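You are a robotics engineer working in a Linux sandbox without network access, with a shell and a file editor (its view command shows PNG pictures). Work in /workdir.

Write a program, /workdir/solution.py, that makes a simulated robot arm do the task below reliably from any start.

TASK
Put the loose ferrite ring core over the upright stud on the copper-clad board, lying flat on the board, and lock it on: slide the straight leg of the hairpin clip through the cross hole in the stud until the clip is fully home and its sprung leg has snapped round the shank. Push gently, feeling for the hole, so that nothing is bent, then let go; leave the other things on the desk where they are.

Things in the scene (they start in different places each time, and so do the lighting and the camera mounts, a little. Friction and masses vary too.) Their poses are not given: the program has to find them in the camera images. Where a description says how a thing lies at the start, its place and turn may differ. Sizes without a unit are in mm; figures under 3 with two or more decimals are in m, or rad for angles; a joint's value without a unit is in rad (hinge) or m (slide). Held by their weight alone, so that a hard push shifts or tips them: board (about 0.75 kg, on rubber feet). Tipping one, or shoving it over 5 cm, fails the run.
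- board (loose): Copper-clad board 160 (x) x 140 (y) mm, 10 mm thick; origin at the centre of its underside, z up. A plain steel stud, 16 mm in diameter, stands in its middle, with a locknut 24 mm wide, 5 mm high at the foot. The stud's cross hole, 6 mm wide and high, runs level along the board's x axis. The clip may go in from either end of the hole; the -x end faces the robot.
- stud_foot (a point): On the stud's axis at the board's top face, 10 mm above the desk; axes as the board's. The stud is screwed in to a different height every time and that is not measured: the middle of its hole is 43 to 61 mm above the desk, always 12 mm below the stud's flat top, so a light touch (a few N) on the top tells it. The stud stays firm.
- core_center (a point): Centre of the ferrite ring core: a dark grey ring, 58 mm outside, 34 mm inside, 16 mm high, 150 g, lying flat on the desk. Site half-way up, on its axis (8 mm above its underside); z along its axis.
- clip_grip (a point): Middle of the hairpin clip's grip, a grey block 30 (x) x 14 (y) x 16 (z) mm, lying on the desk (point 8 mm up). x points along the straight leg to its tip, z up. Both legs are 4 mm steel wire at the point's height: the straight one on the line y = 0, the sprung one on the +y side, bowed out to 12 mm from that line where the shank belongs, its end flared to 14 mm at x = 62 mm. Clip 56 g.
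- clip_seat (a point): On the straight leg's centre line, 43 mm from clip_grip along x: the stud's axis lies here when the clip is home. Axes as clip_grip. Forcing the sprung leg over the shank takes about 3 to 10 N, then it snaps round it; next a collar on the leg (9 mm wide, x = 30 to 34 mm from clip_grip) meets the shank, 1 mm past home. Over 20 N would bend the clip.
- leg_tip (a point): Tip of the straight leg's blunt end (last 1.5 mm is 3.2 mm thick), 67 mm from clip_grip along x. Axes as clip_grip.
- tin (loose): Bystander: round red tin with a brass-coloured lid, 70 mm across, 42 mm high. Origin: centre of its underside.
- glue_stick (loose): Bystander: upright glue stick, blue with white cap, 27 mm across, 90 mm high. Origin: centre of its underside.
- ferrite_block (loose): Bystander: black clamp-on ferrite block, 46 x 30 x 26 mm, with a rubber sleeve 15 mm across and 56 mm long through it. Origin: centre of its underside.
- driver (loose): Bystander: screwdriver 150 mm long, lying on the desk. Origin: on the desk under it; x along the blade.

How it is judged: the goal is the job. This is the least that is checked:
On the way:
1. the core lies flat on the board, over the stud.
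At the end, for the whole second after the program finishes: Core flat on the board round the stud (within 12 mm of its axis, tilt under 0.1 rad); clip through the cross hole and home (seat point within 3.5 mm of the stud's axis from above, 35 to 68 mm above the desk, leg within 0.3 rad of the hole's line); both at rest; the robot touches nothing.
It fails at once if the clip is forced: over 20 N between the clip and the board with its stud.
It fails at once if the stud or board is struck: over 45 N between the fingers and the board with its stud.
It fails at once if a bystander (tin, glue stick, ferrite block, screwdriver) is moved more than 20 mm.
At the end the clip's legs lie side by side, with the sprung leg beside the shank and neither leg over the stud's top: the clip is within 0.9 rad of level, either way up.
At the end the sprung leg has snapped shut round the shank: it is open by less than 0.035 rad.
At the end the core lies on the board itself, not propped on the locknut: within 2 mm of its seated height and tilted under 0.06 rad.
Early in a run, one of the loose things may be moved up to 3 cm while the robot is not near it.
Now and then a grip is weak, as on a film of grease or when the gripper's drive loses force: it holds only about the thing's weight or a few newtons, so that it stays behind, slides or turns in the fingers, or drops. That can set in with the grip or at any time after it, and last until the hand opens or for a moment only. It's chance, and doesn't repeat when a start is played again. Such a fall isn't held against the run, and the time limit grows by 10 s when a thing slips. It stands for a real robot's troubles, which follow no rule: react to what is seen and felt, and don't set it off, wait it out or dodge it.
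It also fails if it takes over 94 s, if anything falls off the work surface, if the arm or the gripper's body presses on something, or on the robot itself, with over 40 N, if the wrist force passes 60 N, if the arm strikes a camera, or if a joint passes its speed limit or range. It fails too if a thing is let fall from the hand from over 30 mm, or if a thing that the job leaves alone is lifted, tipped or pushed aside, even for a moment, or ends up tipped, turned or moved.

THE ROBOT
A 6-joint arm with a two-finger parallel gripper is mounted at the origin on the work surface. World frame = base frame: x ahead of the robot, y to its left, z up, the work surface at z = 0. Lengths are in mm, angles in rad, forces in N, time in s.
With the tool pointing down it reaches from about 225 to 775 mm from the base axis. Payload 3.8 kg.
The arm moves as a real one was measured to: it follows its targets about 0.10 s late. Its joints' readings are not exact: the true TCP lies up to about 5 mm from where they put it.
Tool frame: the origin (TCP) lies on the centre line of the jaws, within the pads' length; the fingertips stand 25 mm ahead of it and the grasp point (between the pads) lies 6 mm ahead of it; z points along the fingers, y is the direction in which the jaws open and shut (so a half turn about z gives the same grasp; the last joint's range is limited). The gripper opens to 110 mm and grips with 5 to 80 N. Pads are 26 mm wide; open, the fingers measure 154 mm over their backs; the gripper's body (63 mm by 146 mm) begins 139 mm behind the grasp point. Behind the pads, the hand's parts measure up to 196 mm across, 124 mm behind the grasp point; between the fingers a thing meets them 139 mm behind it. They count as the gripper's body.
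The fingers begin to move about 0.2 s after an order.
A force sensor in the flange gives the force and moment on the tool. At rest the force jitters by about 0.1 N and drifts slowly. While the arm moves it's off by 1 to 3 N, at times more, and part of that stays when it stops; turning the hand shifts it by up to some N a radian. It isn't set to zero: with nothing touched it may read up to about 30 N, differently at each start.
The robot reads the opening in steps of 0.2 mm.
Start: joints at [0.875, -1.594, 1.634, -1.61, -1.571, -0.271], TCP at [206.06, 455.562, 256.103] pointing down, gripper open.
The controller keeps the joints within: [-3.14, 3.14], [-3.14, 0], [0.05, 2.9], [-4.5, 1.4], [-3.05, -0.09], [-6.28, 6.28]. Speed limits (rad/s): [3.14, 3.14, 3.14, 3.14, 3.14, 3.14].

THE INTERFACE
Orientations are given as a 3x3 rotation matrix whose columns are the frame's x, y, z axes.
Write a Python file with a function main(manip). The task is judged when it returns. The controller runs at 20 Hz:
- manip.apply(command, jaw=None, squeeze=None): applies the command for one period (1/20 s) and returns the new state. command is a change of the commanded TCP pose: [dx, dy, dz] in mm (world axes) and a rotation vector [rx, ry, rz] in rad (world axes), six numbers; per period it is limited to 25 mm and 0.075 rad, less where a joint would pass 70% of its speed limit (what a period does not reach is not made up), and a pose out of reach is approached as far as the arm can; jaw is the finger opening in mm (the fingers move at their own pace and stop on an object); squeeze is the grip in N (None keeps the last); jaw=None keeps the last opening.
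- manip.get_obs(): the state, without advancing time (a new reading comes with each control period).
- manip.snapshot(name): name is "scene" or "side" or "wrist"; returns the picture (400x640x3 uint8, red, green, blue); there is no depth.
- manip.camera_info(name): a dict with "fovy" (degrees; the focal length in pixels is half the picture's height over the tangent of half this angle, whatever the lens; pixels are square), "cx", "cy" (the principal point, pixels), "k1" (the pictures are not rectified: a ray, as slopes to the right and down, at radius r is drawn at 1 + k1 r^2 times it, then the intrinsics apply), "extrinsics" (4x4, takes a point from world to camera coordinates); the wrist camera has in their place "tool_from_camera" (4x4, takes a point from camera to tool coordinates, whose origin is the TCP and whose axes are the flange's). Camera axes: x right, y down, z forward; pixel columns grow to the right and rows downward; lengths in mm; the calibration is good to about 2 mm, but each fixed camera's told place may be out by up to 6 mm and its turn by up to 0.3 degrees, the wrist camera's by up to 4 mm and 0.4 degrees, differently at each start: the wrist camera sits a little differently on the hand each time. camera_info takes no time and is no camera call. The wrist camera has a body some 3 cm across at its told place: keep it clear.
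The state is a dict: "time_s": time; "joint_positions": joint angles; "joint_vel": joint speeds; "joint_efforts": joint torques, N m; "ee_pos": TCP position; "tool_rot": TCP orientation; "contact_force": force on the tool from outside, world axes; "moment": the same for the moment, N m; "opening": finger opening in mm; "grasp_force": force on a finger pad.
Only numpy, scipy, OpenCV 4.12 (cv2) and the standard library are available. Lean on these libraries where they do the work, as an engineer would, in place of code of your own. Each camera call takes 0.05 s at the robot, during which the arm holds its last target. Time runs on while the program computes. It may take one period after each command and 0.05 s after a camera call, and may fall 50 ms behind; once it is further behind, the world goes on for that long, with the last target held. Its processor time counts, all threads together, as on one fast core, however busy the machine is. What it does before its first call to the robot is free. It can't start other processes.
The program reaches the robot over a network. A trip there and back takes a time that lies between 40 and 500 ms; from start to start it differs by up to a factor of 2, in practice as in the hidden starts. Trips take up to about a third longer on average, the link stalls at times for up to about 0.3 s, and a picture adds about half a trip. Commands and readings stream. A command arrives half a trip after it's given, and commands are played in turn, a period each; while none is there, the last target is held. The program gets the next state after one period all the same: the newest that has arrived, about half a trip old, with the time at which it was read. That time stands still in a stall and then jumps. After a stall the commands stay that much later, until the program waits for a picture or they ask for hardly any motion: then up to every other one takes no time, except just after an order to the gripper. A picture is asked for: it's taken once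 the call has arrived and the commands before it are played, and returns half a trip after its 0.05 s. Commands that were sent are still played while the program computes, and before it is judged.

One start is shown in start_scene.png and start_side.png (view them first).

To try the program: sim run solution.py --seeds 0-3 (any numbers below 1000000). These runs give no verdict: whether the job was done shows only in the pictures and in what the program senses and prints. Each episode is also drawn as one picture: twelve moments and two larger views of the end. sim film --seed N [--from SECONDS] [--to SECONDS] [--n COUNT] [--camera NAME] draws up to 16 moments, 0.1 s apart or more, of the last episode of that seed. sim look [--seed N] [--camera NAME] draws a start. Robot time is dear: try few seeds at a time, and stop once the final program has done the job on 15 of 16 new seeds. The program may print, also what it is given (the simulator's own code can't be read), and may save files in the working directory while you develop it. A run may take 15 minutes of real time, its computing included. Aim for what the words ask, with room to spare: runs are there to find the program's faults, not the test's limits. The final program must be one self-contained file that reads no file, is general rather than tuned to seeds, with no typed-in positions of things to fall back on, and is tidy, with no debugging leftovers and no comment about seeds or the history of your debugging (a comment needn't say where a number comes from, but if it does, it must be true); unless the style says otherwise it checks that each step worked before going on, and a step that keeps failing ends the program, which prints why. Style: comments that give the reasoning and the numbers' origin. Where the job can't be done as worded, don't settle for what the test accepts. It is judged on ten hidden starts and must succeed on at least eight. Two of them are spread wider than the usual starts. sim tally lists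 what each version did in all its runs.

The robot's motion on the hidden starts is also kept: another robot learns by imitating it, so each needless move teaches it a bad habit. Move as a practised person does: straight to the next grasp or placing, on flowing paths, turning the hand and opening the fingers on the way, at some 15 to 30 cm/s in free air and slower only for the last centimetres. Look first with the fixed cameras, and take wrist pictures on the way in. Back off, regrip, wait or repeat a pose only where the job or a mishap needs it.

View /workdir/start_scene.png

View /workdir/start_side.png

```bash
cd /workdir; ls -la; sim --help; sim run --help; sim film --help; sim look --help; nproc; python3 -c "import cv2, scipy, numpy; print(cv2.__version__, scipy.__version__, numpy.__version__)"
```

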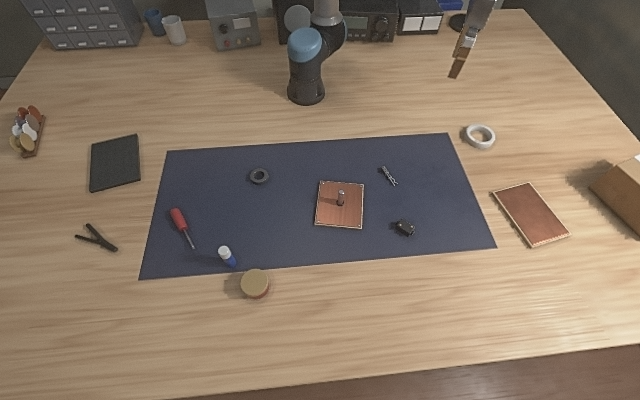

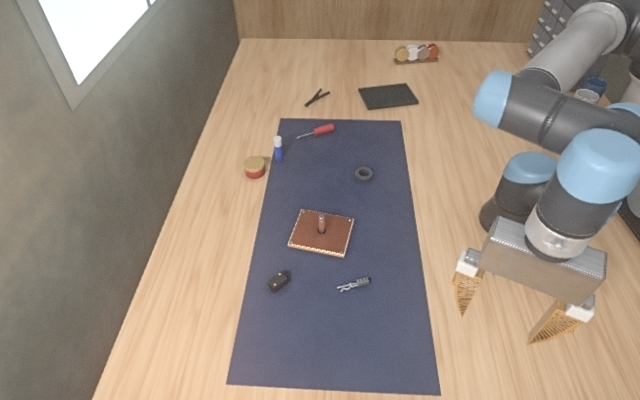

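```text
total 648
drwxr-xr-x  3 agent agent   4096 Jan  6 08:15 .
drwxr-xr-x 23 root  root    4096 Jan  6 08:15 ..
drwxr-xr-x  2 agent agent   4096 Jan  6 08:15 pics
-rw-r--r--  1 agent agent 324515 Jan  1  1970 start_scene.png
-rw-r--r--  1 agent agent 321259 Jan  1  1970 start_side.png
usage: sim [-h] {run,look,film,tally} ...

positional arguments:
  {run,look,film,tally}

options:
  -h, --help            show this help message and exit
usage: sim run [-h] [--seeds SEEDS] [--film] program

positional arguments:
  program

options:
  -h, --help     show this help message and exit
  --seeds SEEDS
  --film
usage: sim film [-h] [--seed SEED] [--from START] [--to STOP] [--n N]
                [--camera CAMERA]

options:
  -h, --help       show this help message and exit
  --seed SEED
  --from START
  --to STOP
  --n N
  --camera CAMERA
usage: sim look [-h] [--seed SEED] [--camera CAMERA]

options:
  -h, --help       show this help message and exit
  --seed SEED
  --camera CAMERA
4
4.12.0 1.16.1 2.3.5
```

```bash
cd /workdir; mkdir -p d; cat > probe.py <<'E'
import numpy as np, cv2, pickle, time, os
def main(m):
    o=m.get_obs(); print(o)
    D={'obs':o}
    for n in ('scene','side','wrist'):
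        D[n+'_i']=m.camera_info(n); print(n,D[n+'_i'])
        D[n]=m.snapshot(n); print(m.get_obs()['time_s'])
    k=len(os.listdir('/workdir/d'))
    pickle.dump(D,open('/workdir/d/p%d_%d.pkl'%(k,os.getpid()),'wb'))
E
sim run probe.py --seeds 0-1; ls d pics; sim look --seed 2; sim tally
```

```text
seed 0: ran (1.86 s)
  peaks (forces smoothed over 0.04 s; joint_speed as a share of its limit): {'wrist_N': 0.04, 'joint_speed': 0.0}
  printed:
    {'time_s': 0.0, 'joint_positions': array([ 0.87468 , -1.594308,  1.633824, -1.610292, -1.5708  , -0.271332]), 'joint_vel': array([ 1.40995439e-03, -8.54926758e-04, -3.47392778e-03, -1.04241680e-03,
           -2.55203070e-03, -2.23161667e-05]), 'joint_efforts': array([ 3.81899400e-02, -2.34260734e+01, -2.45373631e+01, -2.84466631e+00,
           -2.19763285e-02,  1.87011268e-02]), 'ee_pos': array([206.06147988, 455.54956285, 256.09426212]), 'tool_rot': array([[-4.12124285e-01, -9.11127638e-01, -1.02158124e-05],
           [-9.11127638e-01,  4.12124285e-01, -1.79529441e-05],
           [ 2.05676080e-05,  1.90906477e-06, -1.00000000e+00]]), 'contact_force': array([  4.43829662,   8.12202123, -13.57833392]), 'moment': array([ 0.36756533, -0.05445923,  0.08876504]), 'grasp_force': 0.0, 'opening': 110.58900000000001}
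    scene {'fovy': 65.96715734327273, 'cx': 322.54541502238357, 'cy': 201.47538614668056, 'k1': -0.012903383514114528, 'extrinsics': array([[ 1.16543938e-01,  9.93173173e-01,  4.95578597e-03,
            -9.51878635e+01],
           [ 8.50373882e-01, -9.72067893e-02, -5.17121939e-01,
            -4.38766479e+02],
           [-5.13109901e-01,  6.44816982e-02, -8.55897389e-01,
             1.21839832e+03],
           [ 0.00000000e+00,  0.00000000e+00,  0.00000000e+00,
             1.00000000e+00]])}
    0.1417
    side {'fovy': 52.551692164468, 'cx': 316.5876287339438, 'cy': 205.58738471586818, 'k1': -0.029546490476527156, 'extrinsics': array([[-9.94545095e-01, -1.03264733e-01,  1.47122189e-02,
             5.53299091e+02],
           [-8.53760968e-02,  7.24869659e-01, -6.83575087e-01,
             6.01198236e+01],
           [ 5.99247580e-02, -6.81102322e-01, -7.29731903e-01,
             1.14960746e+03],
           [ 0.00000000e+00,  0.00000000e+00,  0.00000000e+00,
             1.00000000e+00]])}
    0.3333
    wrist {'fovy': 63.72931466992502, 'cx': 318.73299122701326, 'cy': 198.0449967864879, 'k1': -0.05894552047852265, 'tool_from_camera': array([[ 3.01040205e-04,  9.75730453e-01,  2.18974866e-01,
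            -7.27232617e+01],
           [-9.99999672e-01,  1.29041769e-04,  7.99772715e-04,
            -1.65821144e+01],
           [ 7.52105690e-04, -2.18975035e-01,  9.75730172e-01,
            -1.95796194e+02],
           [ 0.00000000e+00,  0.00000000e+00,  0.00000000e+00,
             1.00000000e+00]])}
    0.5167
seed 1: ran (1.99 s)
  peaks (forces smoothed over 0.04 s; joint_speed as a share of its limit): {'wrist_N': 0.04, 'joint_speed': 0.0}
  printed:
    {'time_s': 0.0, 'joint_positions': array([ 0.874704, -1.594296,  1.6338  , -1.610316, -1.5708  , -0.271296]), 'joint_vel': array([-6.29750418e-04,  5.82922877e-04, -3.03889391e-03,  6.24134740e-05,
            3.12383110e-03,  2.55132289e-03]), 'joint_efforts': array([  0.04830486, -23.48723823, -24.5142773 ,  -2.83773932,
             0.02956706,   0.04347992]), 'ee_pos': array([206.06123661, 455.56730091, 256.10268229]), 'tool_rot': array([[-4.12135219e-01, -9.11122693e-01,  1.28686833e-05],
           [-9.11122693e-01,  4.12135219e-01,  9.67154510e-06],
           [-1.41156018e-05, -7.73896500e-06, -1.00000000e+00]]), 'contact_force': array([ 1.09667693, -8.03413268, -3.50921316]), 'moment': array([ 0.01465718, -0.03724189,  0.1078194 ]), 'grasp_force': 0.0, 'opening': 110.58900000000001}
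    scene {'fovy': 65.96715734327273, 'cx': 322.54541502238357, 'cy': 201.47538614668056, 'k1': -0.012903383514114528, 'extrinsics': array([[ 1.78146712e-01,  9.83981782e-01,  6.60322191e-03,
            -1.38132214e+02],
           [ 8.29907478e-01, -1.46639784e-01, -5.38284639e-01,
            -4.28264425e+02],
           [-5.28693983e-01,  1.01373702e-01, -8.42737234e-01,
             1.19567681e+03],
           [ 0.00000000e+00,  0.00000000e+00,  0.00000000e+00,
             1.00000000e+00]])}
    0.1667
    side {'fovy': 52.551692164468, 'cx': 316.5876287339438, 'cy': 205.58738471586818, 'k1': -0.029546490476527156, 'extrinsics': array([[-9.97601892e-01, -6.76528667e-02, -1.46135424e-02,
             5.52735224e+02],
           [-3.97762766e-02,  7.33178328e-01, -6.78872144e-01,
             2.64811152e+01],
           [ 5.66419793e-02, -6.76662862e-01, -7.34111066e-01,
             1.17179140e+03],
           [ 0.00000000e+00,  0.00000000e+00,  0.00000000e+00,
             1.00000000e+00]])}
    0.4
    wrist {'fovy': 63.72931466992502, 'cx': 318.73299122701326, 'cy': 198.0449967864879, 'k1': -0.05894552047852265, 'tool_from_camera': array([[ 3.01040205e-04,  9.75730453e-01,  2.18974866e-01,
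            -7.27234180e+01],
           [-9.99999672e-01,  1.29041769e-04,  7.99772715e-04,
            -1.65800604e+01],
           [ 7.52105690e-04, -2.18975035e-01,  9.75730172e-01,
            -1.95798033e+02],
           [ 0.00000000e+00,  0.00000000e+00,  0.00000000e+00,
             1.00000000e+00]])}
    0.6333
2 run
d:
p0_868.pkl
p1_869.pkl

pics:
picture: /workdir/pics/look_1.png
version 1, probe.py: 2 runs, on seeds 0-1; peak wrist force 0 N, highest fall 0 mm, largest shift of a thing to be left alone 0 mm
The program as it stands hasn't run.
```

```bash
cd /workdir; cat > v.py <<'E'
import pickle,glob,cv2,numpy as np
for i,f in enumerate(sorted(glob.glob('d/p*.pkl'))):
    D=pickle.load(open(f,'rb'))
    im=np.vstack([np.hstack([D['scene'],D['side']]),np.hstack([D['wrist'],D['wrist']*0])])
    cv2.imwrite('pics/p%d.png'%i,im[...,::-1])
E
python3 v.py; for s in 3 4 5 6 7 8 9 10; do sim look --seed $s; done; python3 -c "
import cv2;print(cv2.imread('/workdir/pics/look_1.png').shape)"; ls pics
```

View /workdir/pics/p0.png

View /workdir/pics/look_1.png

```text
picture: /workdir/pics/look_2.png
picture: /workdir/pics/look_3.png
picture: /workdir/pics/look_4.png
picture: /workdir/pics/look_5.png
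picture: /workdir/pics/look_6.png
picture: /workdir/pics/look_7.png
picture: /workdir/pics/look_8.png
picture: /workdir/pics/look_9.png
(400, 640, 3)
look_1.png
look_2.png
look_3.png
look_4.png
look_5.png
look_6.png
look_7.png
look_8.png
look_9.png
p0.png
p1.png
```

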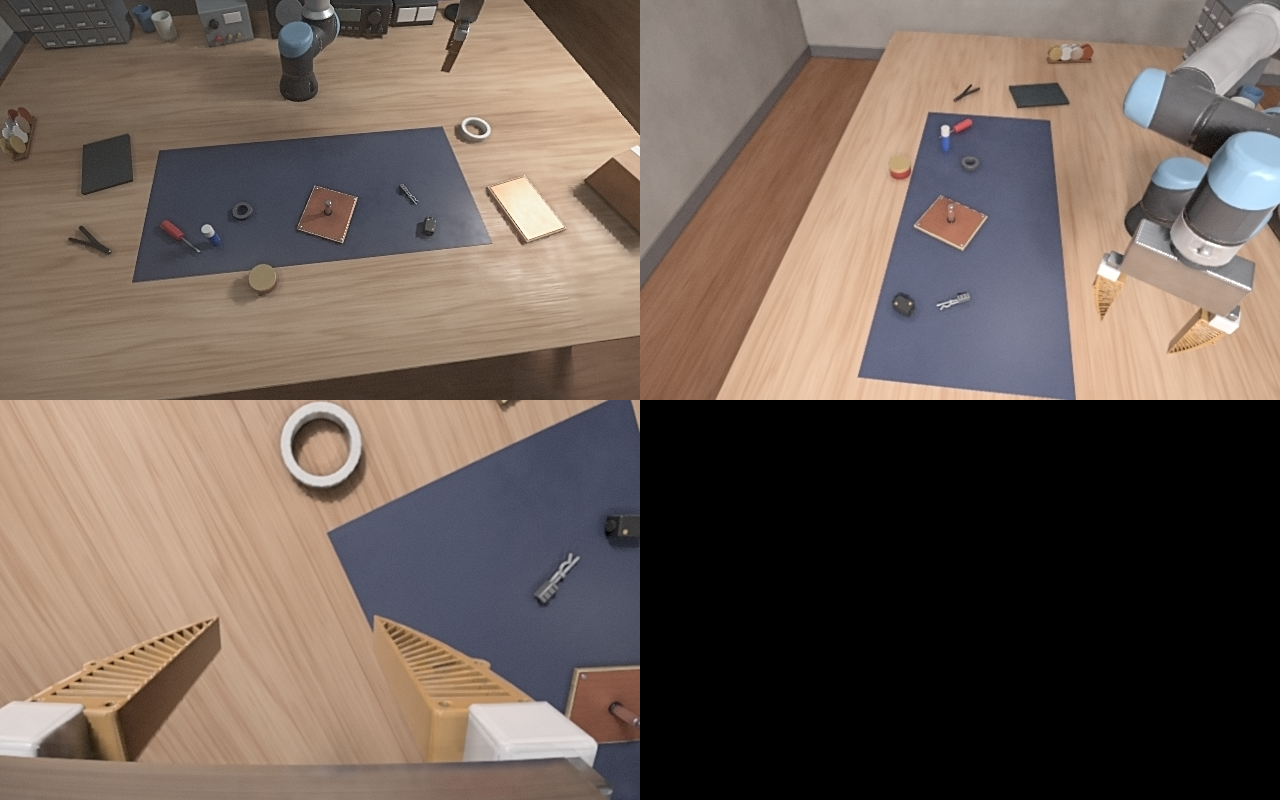

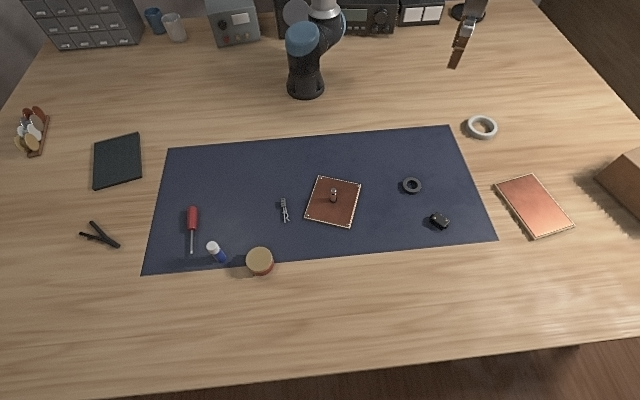

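```bash
cd /workdir; python3 -c "
import cv2,numpy as np
I=[cv2.resize(cv2.imread('pics/look_%d.png'%i)[100:320,110:530],None,fx=2,fy=2,interpolation=cv2.INTER_CUBIC) for i in range(2,10)]
cv2.imwrite('pics/m.png',np.vstack([np.hstack(I[i:i+2]) for i in range(0,8,2)]))"
```

View /workdir/pics/m.png

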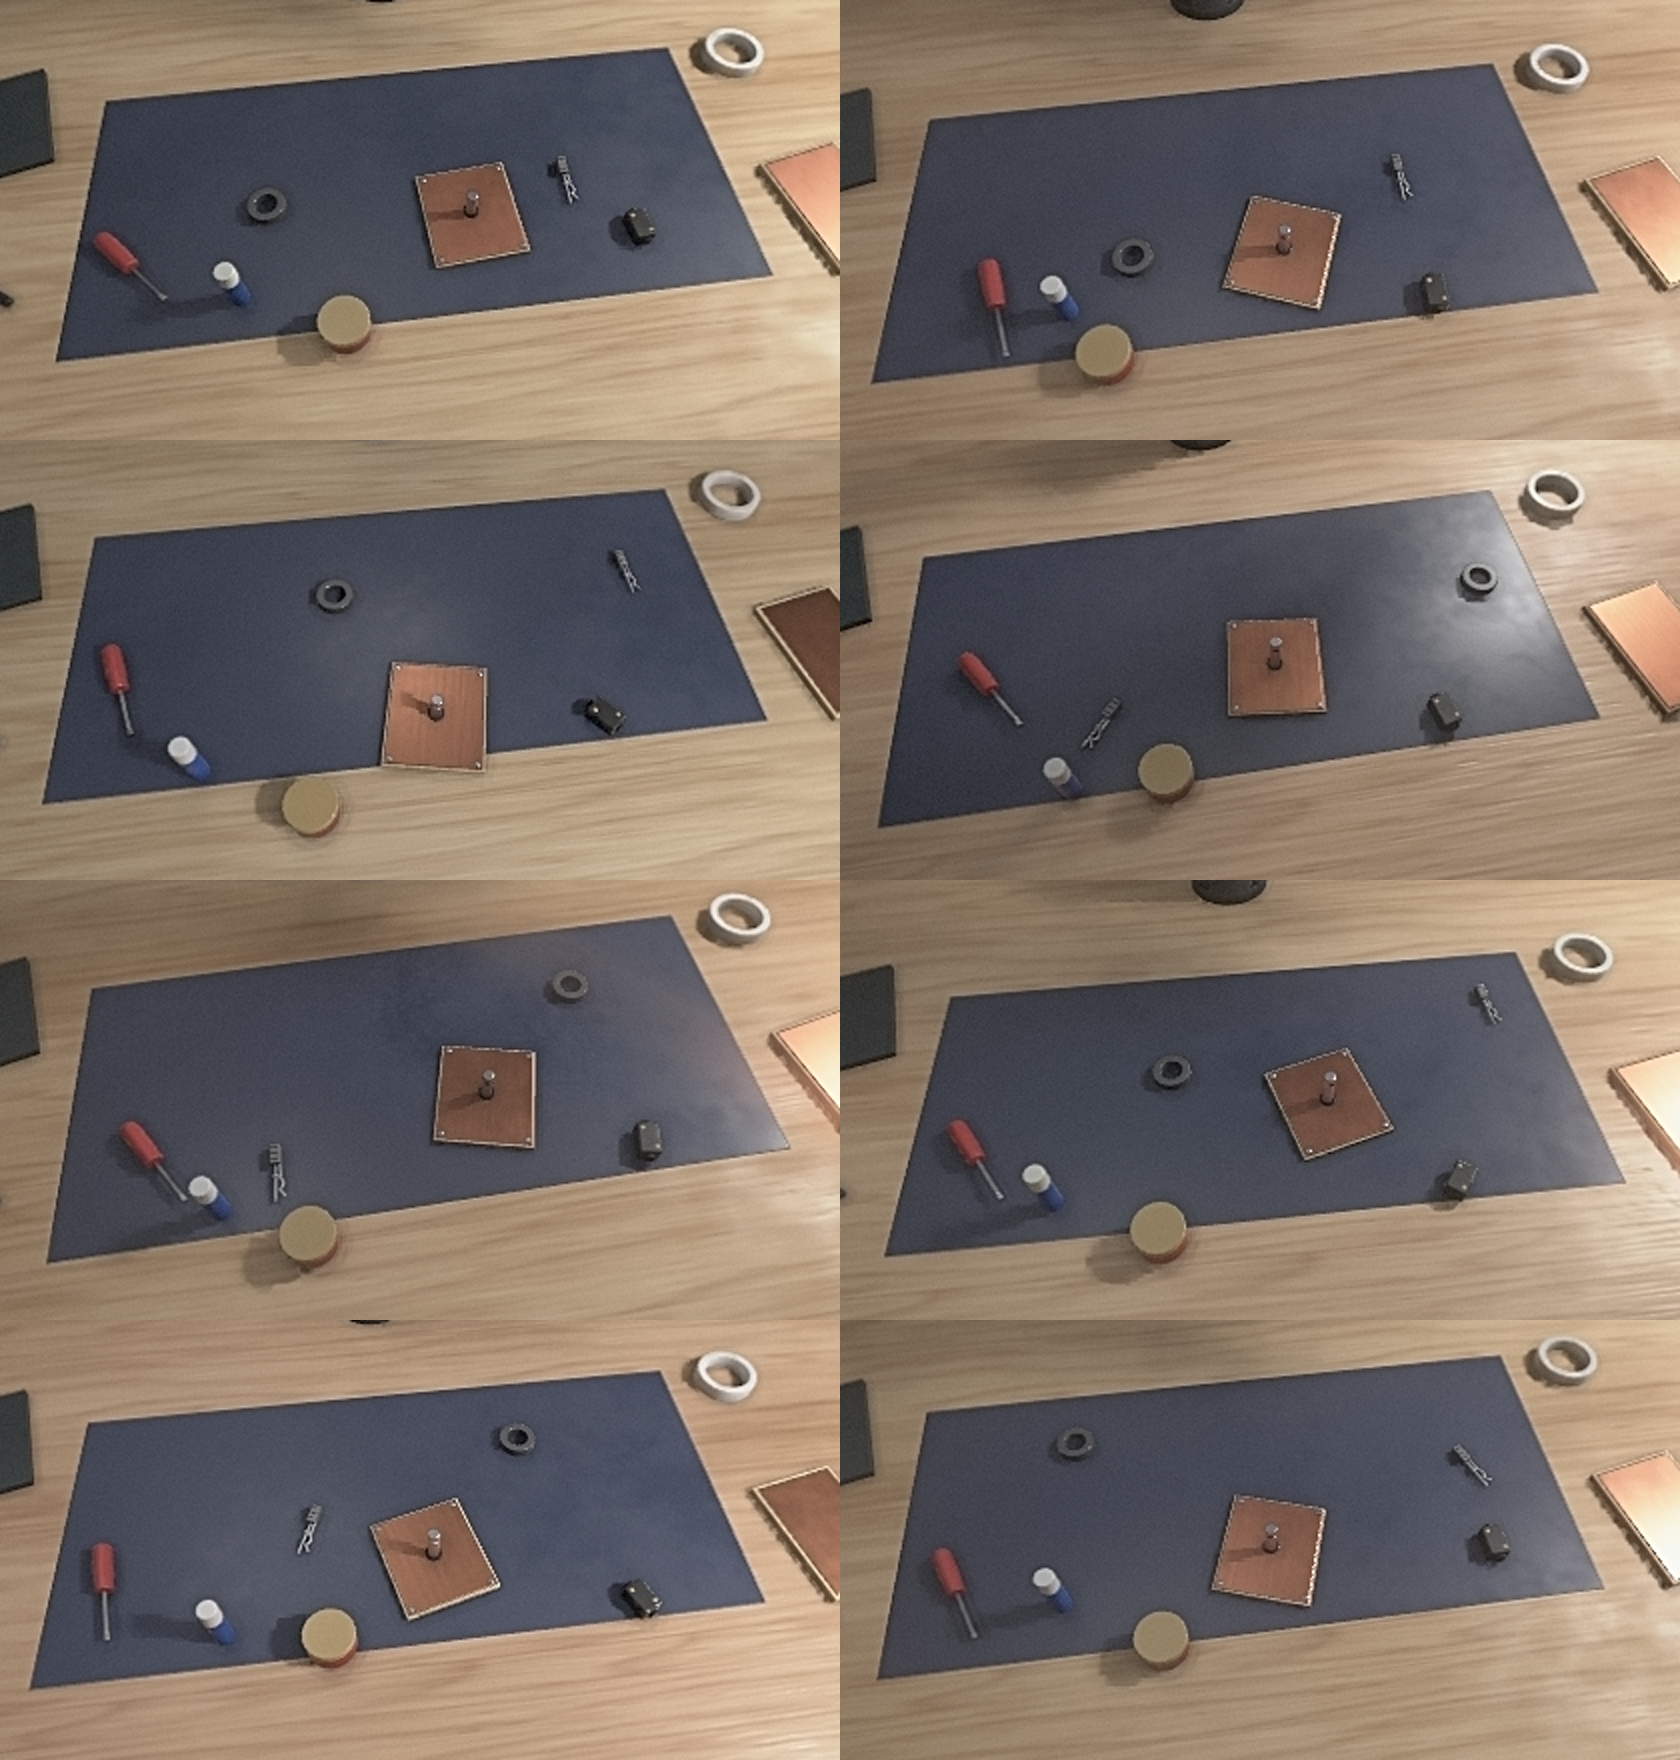

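```bash
cd /workdir; cat > lib.py <<'E'
import numpy as np, cv2, pickle
from scipy.spatial.transform import Rotation as Rot
class Cam:
    def __init__(s,info,obs=None):
        s.f=200/np.tan(np.radians(info['fovy'])/2); s.c=np.array([info['cx'],info['cy']]); s.k=info['k1']
        if 'extrinsics' in info: T=np.linalg.inv(info['extrinsics'])
        else:
            W=np.eye(4);W[:3,:3]=obs['tool_rot'];W[:3,3]=obs['ee_pos'];T=W@info['tool_from_camera']
        s.R=T[:3,:3];s.p=T[:3,3]
    def proj(s,P):
        q=(np.asarray(P,float)-s.p)@s.R; u=q[...,:2]/q[...,2:]
        return s.c+s.f*u*(1+s.k*(u*u).sum(-1,keepdims=True))
    def back(s,px,z):
        d=(np.asarray(px,float)-s.c)/s.f;u=d
        for _ in range(6):u=d/(1+s.k*(u*u).sum(-1,keepdims=True))
        r=np.concatenate([u,np.ones_like(u[...,:1])],-1)@s.R.T
        return s.p+r*(z-s.p[2])/r[...,2:]
def down(y): return Rot.from_euler('z',y).as_matrix()@np.diag([-1.,1,-1])
E
python3 -c "
from lib import *
import glob
D=pickle.load(open(sorted(glob.glob('d/p*'))[0],'rb'))
c=Cam(D['scene_i']);print(c.p,c.back([242,210],16),c.back([328,213],10),c.back([[317,187],[357,194],[342,240],[297,230]],10),c.back([[403,187],[417,203]],10))
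print(c.back([[160,151],[444,127],[491,243],[133,281]],0))
c=Cam(D['side_i']);print(c.p,c.back([330,162],16),c.back([[323,298],[297,307]],10))
c=Cam(D['wrist_i'],D['obs']);print(c.back([[546,192],[577,155]],12),c.back([614,307],10))
"
```

```text
[1009.38136227  -26.67744074  816.3998958 ] [ 531.76167808 -208.54657484   16.        ] [567.78488977  45.58765978  10.        ] [[471.11308326  22.94140073  10.        ]
 [511.15967992 143.5404882   10.        ]
 [659.37841094  74.13190366  10.        ]
 [613.35865067 -50.63547896  10.        ]] [[501.78294079 292.44923647  10.        ]
 [564.151647   320.35686153  10.        ]]
[[ 255.06162388 -496.87354078    0.        ]
 [ 255.14950277  511.77703911    0.        ]
 [ 713.93318165  500.83015532    0.        ]
 [ 709.77588778 -499.48600985    0.        ]]
[486.52374395 796.5575601  871.86139932] [ 533.74249901 -198.81622017   16.        ] [[510.51180037 293.34169867  10.        ]
 [569.36723477 324.2165896   10.        ]]
[[511.85235673 298.4346538   12.        ]
 [569.60147042 331.18235296  12.        ]] [574.73304607  59.16650023  10.        ]
```

```bash
cd /workdir; cat lib.py > ex.py; cat >> ex.py <<'E'
def main(m):
    o=m.get_obs(); S={'p':o['ee_pos'].copy(),'R':o['tool_rot'].copy()}; log=[]; pics={}
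    def step(p,R,**k):
        o=m.apply(np.r_[p-S['p'],Rot.from_matrix(R@S['R'].T).as_rotvec()],**k); S['p']=p.copy();S['R']=R
        log.append(np.r_[o['time_s'],p,o['ee_pos'],o['contact_force'],o['moment'],o['opening'],o['grasp_force']]); return o
    def go(p,y,T,**k):
        p0=S['p'];R0=S['R'];rv=Rot.from_matrix(down(y)@R0.T).as_rotvec();n=int(T*20)
        for i in range(1,n+1):
            t=i/n;s=t**3*(10-15*t+6*t*t);step(p0+s*(np.array(p,float)-p0),Rot.from_rotvec(rv*s).as_matrix()@R0,**k)
    def wait(T,**k):
        for i in range(int(T*20)):o=step(S['p'],S['R'],**k)
        return o
    def pic(n,w=.3):
        if w: wait(w)
        im=m.snapshot('wrist');pics[n]=(im,m.get_obs());print(n,len(log),m.get_obs()['time_s'],S['p'],m.get_obs()['ee_pos'])
    def touch(v,F,lim):
        f0=wait(.4)['contact_force']
        for i in range(lim):
            o=step(S['p']+v,S['R'])
            if np.linalg.norm(o['contact_force']-f0)>F:break
        o=wait(.5);print('touch',len(log),S['p'],o['ee_pos'],o['contact_force']-f0)
    pic('start',0)
    go([533,-202,130],0,3,jaw=85);pic('ring_mov',0);pic('ring')
    go([533,-202,36],0,1);pic('ring_low')
    touch(np.array([0,0,-.25]),3,60)
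    go(S['p']+[0,0,2],0,.2)
    wait(1.2,jaw=0,squeeze=30);pic('ring_held',0)
    go([533,-202,130],0,.8);go([530,55,130],0,1.3);pic('board0')
    go([572,55,120],0,.6);pic('board1')
    go([533,-202,130],0,1.3);go([533,-202,30],0,.8);wait(1,jaw=85);go([533,-202,130],0,.8)
    go([512,298,110],.5,2,jaw=45);pic('clip')
    go([512,298,30],.5,1);pic('clip_low')
    wait(1,jaw=0,squeeze=50);pic('clip_held',0)
    go([512,298,110],.5,.8);pic('clip_up')
    d=np.array([np.cos(-.46),np.sin(-.46),0])
    go(np.array([572,55,110])-85*d,-.46,1.6);pic('stud0')
    go(np.array([572,55,100])-65*d,-.46,.6);pic('stud1')
    touch(np.array([0,0,-.25]),2,110);pic('stud2',0)
    go(S['p']+[0,0,5],-.46,.4);pic('stud3')
    pickle.dump((np.array(log),pics,m.camera_info('wrist')),open('/workdir/d/ex.pkl','wb'))
E
sim run ex.py --seeds 0; python3 -c "
from lib import *
L,P,i=pickle.load(open('d/ex.pkl','rb'))
I=[P[k][0] for k in ['ring','ring_held','board0','board1','clip','clip_held','stud0','stud2']]
cv2.imwrite('pics/m.png',np.vstack([np.hstack(I[i:i+2]) for i in range(0,8,2)])[...,::-1])"
```

View /workdir/pics/m.png

```text
seed 0: ran (32.42 s)
  peaks (forces smoothed over 0.04 s; joint_speed as a share of its limit): {'wrist_N': 12.0, 'joint_speed': 0.37}
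  printed:
    start 0 0.1417 [206.06147988 455.54956285 256.09426212] [206.05333724 455.56376703 256.09558195]
    ring_mov 60 3.3333 [ 533. -202.  130.] [ 532.96448039 -201.96123394  129.97718498]
    ring 66 3.825 [ 533. -202.  130.] [ 532.999882   -201.97278041  130.00990982]
    ring_low 92 5.3167 [ 533. -202.   36.] [ 533.01092567 -201.98492582   36.01733   ]
    touch 152 [ 533.  -202.    25.5] [ 533.18895394 -202.09850504   26.14748266] [-2.72914351  2.41726352 11.51357649]
    ring_held 180 9.925 [ 533.  -202.    27.5] [ 533.01525627 -201.97295121   27.53027497]
    board0 228 12.5167 [530.  55. 130.] [529.88801703  55.03290206 129.8599693 ]
    board1 246 13.6083 [572.  55. 120.] [571.88228136  55.01035141 119.82720318]
    clip 370 20.025 [512. 298. 110.] [511.97485184 298.00988307 110.00228682]
    clip_low 396 21.525 [512. 298.  30.] [512.01242744 297.99832989  30.03198524]
    clip_held 416 22.7083 [512. 298.  30.] [511.98574878 298.01978971  29.9922258 ]
    clip_up 438 24.0 [512. 298. 110.] [511.96387731 298.012351   109.96330067]
    stud0 476 26.0917 [495.83553771  92.73558909 110.        ] [495.79956518  92.74134381 109.97033645]
    stud1 494 27.3333 [513.75658766  83.85662695 100.        ] [513.70540844  83.85513935  99.94754239]
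    touch 547 [513.75658766  83.85662695  91.25      ] [513.91890007  83.94272815  91.48500045] [0.03560308 1.05137829 3.29675184]
    stud2 547 30.15 [513.75658766  83.85662695  91.25      ] [513.90986839  83.93373845  91.47839757]
    stud3 561 31.075 [513.75658766  83.85662695  96.25      ] [513.71316469  83.88469782  96.21962534]
seed 0 drawn, picture: /workdir/pics/film_3_0.png
1 run
```

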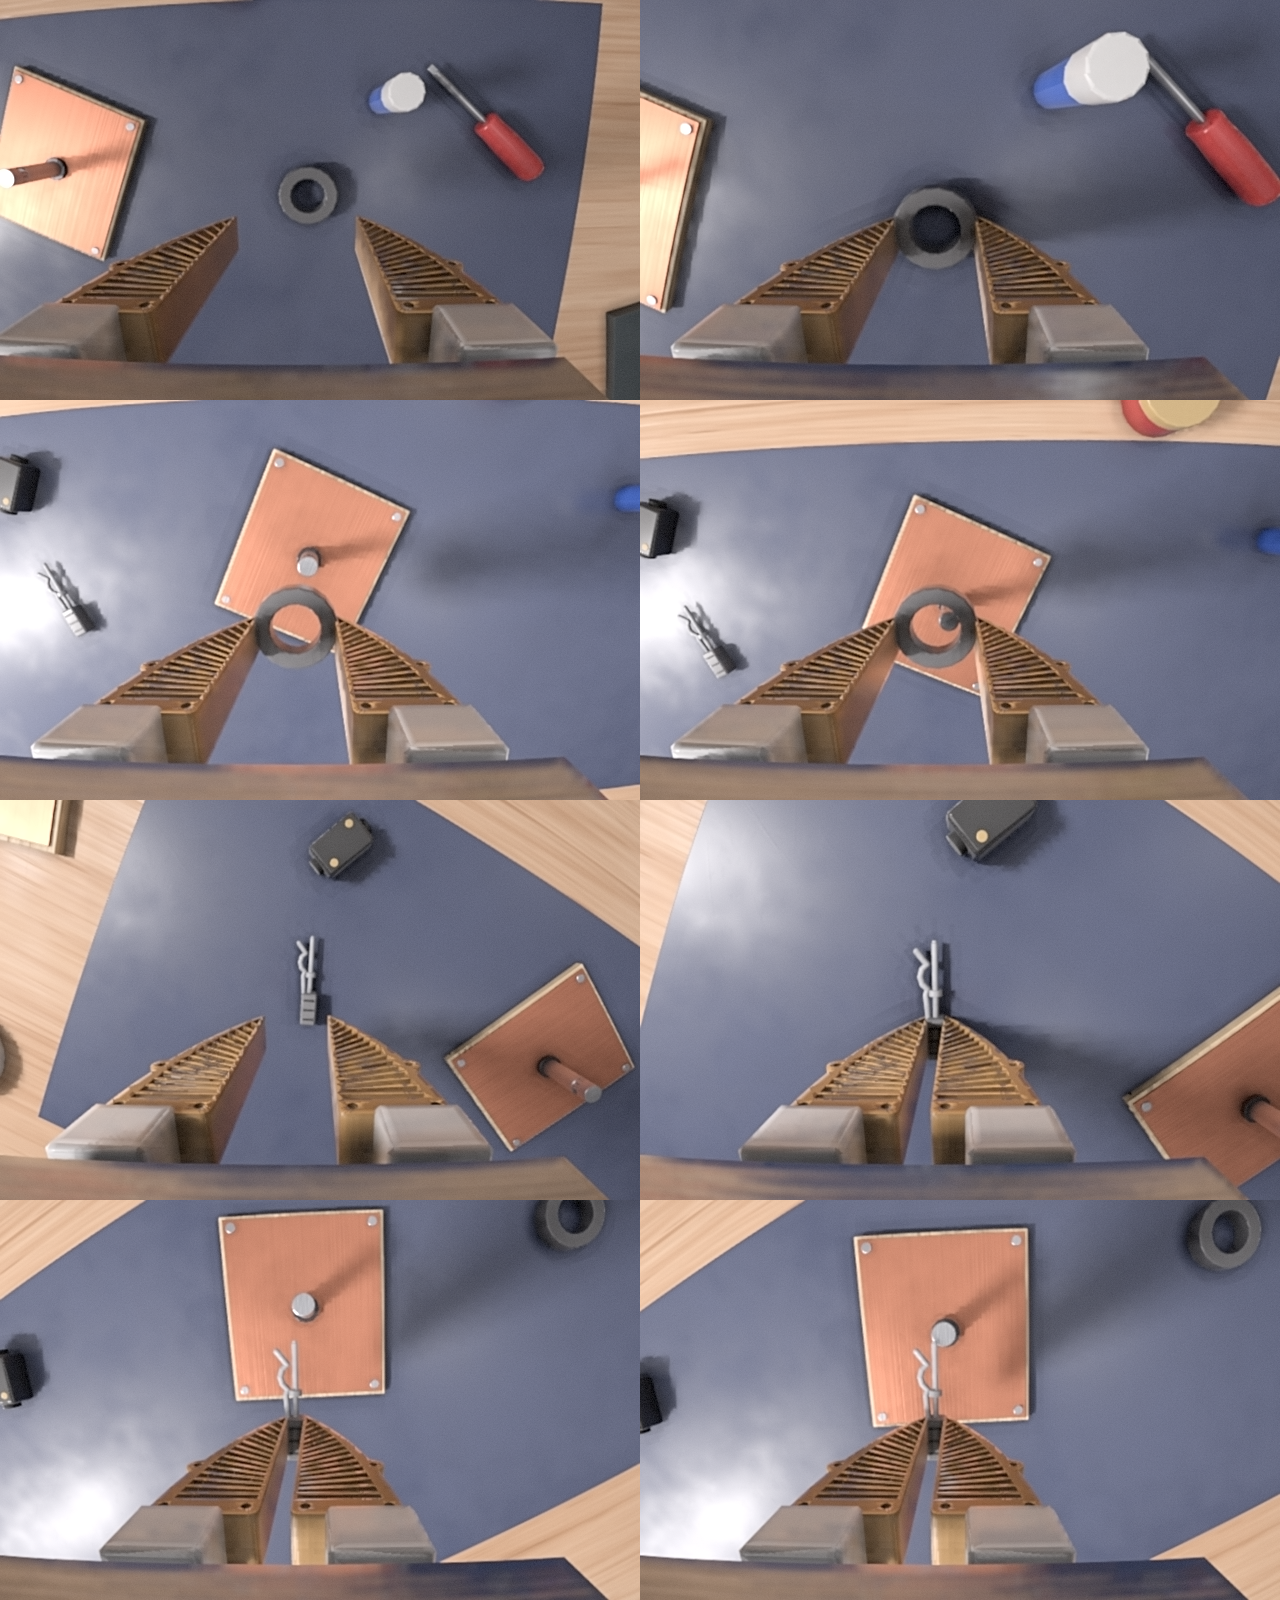

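```bash
cd /workdir; python3 -c "
from lib import *
np.set_printoptions(precision=2,suppress=True,linewidth=200)
L,P,i=pickle.load(open('d/ex.pkl','rb'))
def c(k,x,y,w=160,h=160): return cv2.resize(P[k][0][y:y+h,x:x+w],None,fx=4,fy=4,interpolation=cv2.INTER_CUBIC)
I=[c('clip_held',215,115),c('stud0',215,80),c('board0',215,125),c('clip',225,100),c('ring',225,115),c('stud3',215,100)]
cv2.imwrite('pics/m.png',np.vstack([np.hstack(I[i:i+3]) for i in (0,3)])[...,::-1])
print(L[128:182,[0,3,6,7,8,9,10,11,12,13,14]]);print(L[520:561,[0,3,6,7,8,9,10,11,12,13,14]]); print(L[394:440:2,[0,3,6,7,8,9,10,11,12,13,14]])
print(L[10:40:2,:7])
"; python3 -c "import matplotlib"
```

View /workdir/pics/m.png

```text
[[  7.17  28.75  29.66  12.76   0.56 -13.03   0.12  -0.49   0.12  84.92   0.  ]
 [  7.22  28.5   29.42  12.74   0.62 -13.53   0.12  -0.51   0.12  84.92   0.  ]
 [  7.27  28.25  29.16  12.75   0.6  -13.62   0.12  -0.51   0.13  84.92   0.  ]
 [  7.32  28.    28.92  13.12   0.1  -13.63   0.12  -0.53   0.12  84.92   0.  ]
 [  7.37  27.75  28.65  13.     0.22 -13.63   0.11  -0.5    0.12  84.92   0.  ]
 [  7.42  27.5   28.42  12.8   -0.01 -13.72   0.09  -0.51   0.11  84.92   0.  ]
 [  7.47  27.25  28.16  13.23  -0.23 -13.76   0.1   -0.53   0.13  84.92   0.  ]
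 [  7.52  27.    27.9   13.45   0.02 -13.62   0.1   -0.53   0.13  84.92   0.  ]
 [  7.57  26.75  27.64  13.46   0.2  -13.56   0.11  -0.53   0.12  84.92   0.  ]
 [  7.62  26.5   27.41  13.47   0.29 -13.6    0.11  -0.52   0.12  84.92   0.  ]
 [  7.66  26.25  27.19  13.52   0.36 -13.69   0.11  -0.52   0.12  84.92   0.  ]
 [  7.72  26.    26.91  13.63   0.5  -13.19   0.11  -0.51   0.13  84.92   0.31]
 [  7.77  25.75  26.73  13.09   0.77 -11.3    0.23  -0.36   0.12  84.92   1.23]
 [  7.81  25.5   26.59  12.58   1.08  -9.73   0.36  -0.15   0.12  84.92   2.07]
 [  7.87  25.5   26.41  11.75   1.48  -6.86   0.51   0.12   0.11  84.92   3.31]
 [  7.91  25.5   26.31  11.1    1.95  -5.11   0.64   0.33   0.14  84.92   4.21]
 [  7.97  25.5   26.18  10.2    2.15  -3.01   0.79   0.59   0.12  84.92   5.35]
 [  8.02  25.5   26.13   9.97   2.24  -2.16   0.85   0.7    0.13  84.92   5.63]
 [  8.07  25.5   26.14   9.86   2.42  -2.24   0.85   0.73   0.11  84.92   5.64]
 [  8.12  25.5   26.13   9.83   2.5   -2.28   0.88   0.75   0.13  84.92   5.62]
 [  8.17  25.5   26.14   9.86   2.44  -2.34   0.87   0.73   0.13  84.92   5.6 ]
 [  8.22  25.5   26.15   9.85   2.36  -2.25   0.86   0.72   0.11  84.92   5.6 ]
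 [  8.27  25.5   26.14   9.87   2.61  -2.32   0.87   0.73   0.12  84.92   5.6 ]
 [  8.32  25.5   26.15   9.97   2.58  -2.37   0.86   0.72   0.12  84.92   5.59]
 [  8.36  25.71  26.15   9.89   2.3   -2.41   0.85   0.72   0.12  84.92   5.59]
 [  8.41  26.5   26.16   9.83   2.32  -2.35   0.86   0.73   0.13  84.92   5.59]
 [  8.46  27.29  26.16  10.06   2.46  -2.5    0.84   0.7    0.12  84.92   5.53]
 [  8.52  27.5   26.29  10.46   2.03  -4.97   0.72   0.49   0.12  84.92   4.42]
 [  8.57  27.5   26.62  12.11   1.2   -9.96   0.41  -0.01   0.13  84.92   1.88]
 [  8.62  27.5   27.04  13.17  -0.37 -13.72   0.11  -0.49   0.12  84.92   0.04]
 [  8.67  27.5   27.33  13.02  -0.16 -13.79   0.1   -0.5    0.11  84.92   0.  ]
 [  8.72  27.5   27.48  13.17  -0.01 -13.51   0.1   -0.51   0.11  84.92   0.  ]
 [  8.77  27.5   27.52  13.27   0.08 -13.9    0.1   -0.51   0.12  84.92   0.  ]
 [  8.82  27.5   27.53  12.97   0.21 -13.95   0.12  -0.52   0.11  84.53   0.  ]
 [  8.87  27.5   27.52  13.11   0.13 -13.86   0.1   -0.51   0.11  73.34   0.  ]
 [  8.92  27.5   27.55  11.9    4.56 -10.74   2.75  -0.18   0.18  55.97   7.56]
 [  8.97  27.5   27.53  12.64   0.06 -13.26   0.21  -0.51   0.12  54.43  29.79]
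 [  9.02  27.5   27.54  12.79   0.11 -13.23   0.19  -0.5    0.12  54.43  29.79]
 [  9.07  27.5   27.53  12.75  -0.03 -13.44   0.2   -0.5    0.12  54.43  29.79]
 [  9.12  27.5   27.54  12.73  -0.09 -13.43   0.18  -0.5    0.12  54.43  29.79]
 [  9.17  27.5   27.53  12.71   0.03 -13.21   0.19  -0.5    0.11  54.43  29.79]
 [  9.22  27.5   27.53  12.7   -0.11 -13.16   0.19  -0.5    0.11  54.43  29.79]
 [  9.27  27.5   27.51  12.9    0.07 -13.2    0.19  -0.5    0.13  54.43  29.79]
 [  9.32  27.5   27.53  12.72   0.   -13.4    0.19  -0.48   0.13  54.43  29.79]
 [  9.37  27.5   27.5   12.9   -0.07 -13.38   0.2   -0.49   0.12  54.43  29.79]
 [  9.41  27.5   27.53  12.67   0.11 -13.25   0.19  -0.49   0.11  54.43  29.79]
 [  9.45  27.5   27.51  12.75   0.03 -13.4    0.18  -0.51   0.12  54.43  29.79]
 [  9.45  27.5   27.51  12.75   0.03 -13.4    0.18  -0.51   0.12  54.43  29.79]
 [  9.57  27.5   27.52  12.75   0.04 -13.15   0.2   -0.5    0.13  54.43  29.79]
 [  9.62  27.5   27.53  12.74  -0.02 -13.28   0.18  -0.49   0.13  54.43  29.79]
 [  9.67  27.5   27.52  12.48  -0.12 -13.35   0.2   -0.5    0.13  54.43  29.79]
 [  9.72  27.5   27.53  12.67  -0.03 -13.26   0.19  -0.5    0.11  54.43  29.79]
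 [  9.97  27.73  27.53  12.65  -0.05 -13.2    0.2   -0.52   0.11  54.43  29.79]
 [ 10.03  29.15  27.52  12.72  -0.03 -13.52   0.18  -0.5    0.11  54.43  29.79]]
[[ 28.68  95.25  96.11  13.43  -4.69 -13.99  -0.06  -0.56   0.14  11.39  49.99]
 [ 28.73  95.    95.87  13.39  -4.53 -14.15  -0.07  -0.57   0.13  11.39  49.99]
 [ 28.78  94.75  95.61  13.21  -4.62 -13.79  -0.07  -0.57   0.13  11.39  49.99]
 [ 28.83  94.5   95.35  13.16  -4.62 -14.24  -0.07  -0.55   0.13  11.39  49.99]
 [ 28.88  94.25  95.12  12.84  -4.88 -13.84  -0.07  -0.55   0.12  11.39  49.99]
 [ 28.93  94.    94.85  13.19  -4.77 -13.85  -0.09  -0.55   0.14  11.39  49.99]
 [ 28.98  93.75  94.65  13.21  -4.59 -13.84  -0.08  -0.55   0.11  11.39  49.99]
 [ 29.03  93.5   94.38  12.98  -4.9  -13.78  -0.08  -0.56   0.13  11.39  49.99]
 [ 29.08  93.25  94.12  13.    -4.99 -13.74  -0.08  -0.56   0.13  11.39  49.99]
 [ 29.13  93.    93.85  13.09  -5.22 -13.67  -0.09  -0.55   0.14  11.39  49.99]
 [ 29.18  92.75  93.61  12.81  -5.24 -13.96  -0.1   -0.55   0.12  11.39  49.99]
 [ 29.23  92.5   93.37  13.01  -5.33 -14.09  -0.08  -0.55   0.13  11.39  49.99]
 [ 29.28  92.25  93.13  12.96  -5.3  -14.02  -0.08  -0.58   0.15  11.39  49.99]
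 [ 29.33  92.    92.9   13.03  -5.09 -13.04  -0.08  -0.57   0.12  11.39  49.99]
 [ 29.38  91.75  92.67  12.93  -5.13 -13.04  -0.06  -0.57   0.15  11.39  49.99]
 [ 29.43  91.5   92.46  12.9   -4.9  -12.28  -0.04  -0.59   0.14  11.39  49.99]
 [ 29.48  91.25  92.24  13.03  -4.71 -12.05  -0.01  -0.58   0.14  11.39  49.99]
 [ 29.53  91.25  92.04  12.5   -4.18 -11.95   0.03  -0.58   0.15  11.39  49.99]
 [ 29.57  91.25  91.87  12.28  -4.37 -11.36   0.02  -0.6    0.15  11.39  49.99]
 [ 29.63  91.25  91.61  12.39  -4.43 -11.48   0.03  -0.58   0.16  11.39  49.99]
 [ 29.68  91.25  91.51  12.57  -4.28 -11.19   0.06  -0.58   0.14  11.39  49.99]
 [ 29.73  91.25  91.49  12.64  -4.32 -10.92   0.07  -0.56   0.16  11.39  49.99]
 [ 29.78  91.25  91.47  12.5   -4.22 -11.08   0.06  -0.56   0.15  11.39  49.99]
 [ 29.83  91.25  91.5   12.45  -4.27 -11.16   0.06  -0.57   0.15  11.39  49.99]
 [ 29.88  91.25  91.49  12.55  -4.29 -11.04   0.07  -0.56   0.15  11.39  49.99]
 [ 29.93  91.25  91.5   12.6   -4.22 -10.98   0.06  -0.55   0.15  11.39  49.99]
 [ 29.98  91.25  91.49  12.84  -4.13 -10.93   0.06  -0.55   0.15  11.39  49.99]
 [ 30.15  91.33  91.48  12.48  -4.39 -10.99   0.06  -0.55   0.16  11.39  49.99]
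 [ 30.15  91.77  91.48  12.48  -4.39 -10.99   0.06  -0.55   0.16  11.39  49.99]
 [ 30.15  92.63  91.48  12.48  -4.39 -10.99   0.06  -0.55   0.16  11.39  49.99]
 [ 30.37  93.75  91.47  12.5   -4.24 -10.81   0.07  -0.57   0.15  11.39  49.99]
 [ 30.42  94.87  91.5   12.78  -4.28 -11.2    0.05  -0.59   0.14  11.39  49.99]
 [ 30.47  95.73  91.63  13.    -4.31 -11.76   0.04  -0.61   0.14  11.39  49.99]
 [ 30.52  96.17  92.06  13.15  -4.75 -12.59   0.02  -0.63   0.16  11.39  49.99]
 [ 30.57  96.25  92.77  13.13  -5.42 -13.88  -0.05  -0.62   0.15  11.39  49.99]
 [ 30.61  96.25  93.52  13.32  -5.16 -14.42  -0.09  -0.57   0.12  11.39  49.99]
 [ 30.67  96.25  94.66  12.83  -5.03 -13.88  -0.08  -0.54   0.12  11.39  49.99]
 [ 30.72  96.25  95.47  12.62  -4.67 -14.03  -0.07  -0.57   0.12  11.39  49.99]
 [ 30.77  96.25  95.98  12.64  -4.79 -13.78  -0.09  -0.55   0.12  11.39  49.99]
 [ 30.82  96.25  96.15  13.01  -5.   -13.8   -0.08  -0.56   0.13  11.39  49.99]
 [ 30.87  96.25  96.22  13.03  -4.93 -13.61  -0.09  -0.55   0.13  11.39  49.99]]
[[ 21.28  30.    29.99  10.31   5.31 -12.94   0.3   -0.35   0.1   44.97   0.  ]
 [ 21.57  30.    29.99  10.39   5.19 -12.96   0.3   -0.34   0.1   44.97   0.  ]
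 [ 21.68  30.    29.98  10.27   5.03 -13.15   0.31  -0.34   0.11  44.97   0.  ]
 [ 21.77  30.    30.02  10.28   5.08 -13.05   0.29  -0.34   0.12  44.97   0.  ]
 [ 21.88  30.    30.01  10.24   5.02 -13.32   0.3   -0.35   0.12  33.39   0.  ]
 [ 21.98  30.    30.01  10.15   5.46 -12.98   0.34  -0.31   0.11  11.39  49.99]
 [ 22.07  30.    30.03  10.04   5.37 -13.21   0.34  -0.33   0.11  11.39  49.99]
 [ 22.18  30.    30.02   9.96   5.36 -13.01   0.33  -0.33   0.12  11.39  49.99]
 [ 22.27  30.    30.    10.04   5.33 -13.18   0.34  -0.32   0.11  11.39  49.99]
 [ 22.38  30.    30.03  10.3    5.43 -13.12   0.32  -0.33   0.11  11.39  49.99]
 [ 22.48  30.    30.01  10.43   5.41 -13.14   0.33  -0.33   0.11  11.39  49.99]
 [ 22.76  30.18  30.     9.87   5.53 -13.04   0.32  -0.32   0.11  11.39  49.99]
 [ 22.86  33.9   30.02  10.44   5.52 -13.66   0.32  -0.35   0.09  11.39  49.99]
 [ 22.96  44.4   30.89   9.87   5.16 -14.93   0.29  -0.33   0.09  11.39  49.99]
 [ 23.06  60.72  36.09   9.75   4.3  -14.98   0.29  -0.35   0.1   11.39  49.99]
 [ 23.16  79.28  47.77   9.45   5.7  -15.47   0.31  -0.33   0.11  11.39  49.99]
 [ 23.26  95.6   64.47   9.76   5.22 -14.37   0.32  -0.33   0.12  11.39  49.99]
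 [ 23.36 106.1   82.52  10.41   5.26 -14.21   0.29  -0.34   0.1   11.39  49.99]
 [ 23.46 109.82  97.59  10.48   4.89 -12.98   0.31  -0.35   0.11  11.39  49.99]
 [ 23.56 110.   106.66  11.37   4.94 -13.64   0.3   -0.36   0.12  11.39  49.99]
 [ 23.66 110.   109.66   9.97   4.35 -14.35   0.27  -0.34   0.12  11.39  49.99]
 [ 23.76 110.   109.98  10.22   4.49 -14.45   0.27  -0.32   0.11  11.39  49.99]
 [ 24.05 110.   109.95  10.28   4.55 -14.75   0.29  -0.33   0.12  11.39  49.99]]
[[  0.69 221.07 425.36 250.3  211.37 444.93 254.04]
 [  0.79 229.44 408.52 247.08 216.17 435.31 252.22]
 [  0.89 239.9  387.48 243.04 222.97 421.77 249.63]
 [  0.99 252.4  362.35 238.22 231.82 404.07 246.26]
 [  1.09 266.81 333.37 232.66 242.78 382.21 242.09]
 [  1.19 282.95 300.91 226.44 255.75 356.33 237.15]
 [  1.29 300.57 265.48 219.65 270.62 326.67 231.49]
 [  1.39 319.38 227.63 212.39 287.13 293.69 225.17]
 [  1.49 339.08 188.01 204.79 305.07 257.86 218.27]
 [  1.59 359.32 147.31 196.98 324.11 219.79 210.95]
 [  1.69 379.74 106.24 189.11 343.95 180.08 203.32]
 [  1.79 399.98  65.54 181.3  364.21 139.43 195.48]
 [  1.89 419.68  25.92 173.71 384.55  98.5  187.69]
 [  1.99 438.5  -11.93 166.45 404.58  58.07 179.95]
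 [  2.09 456.11 -47.36 159.65 424.01  18.8  172.47]]
Traceback (most recent call last):
  File "<string>", line 1, in <module>
    import matplotlib
ModuleNotFoundError: No module named 'matplotlib'
```

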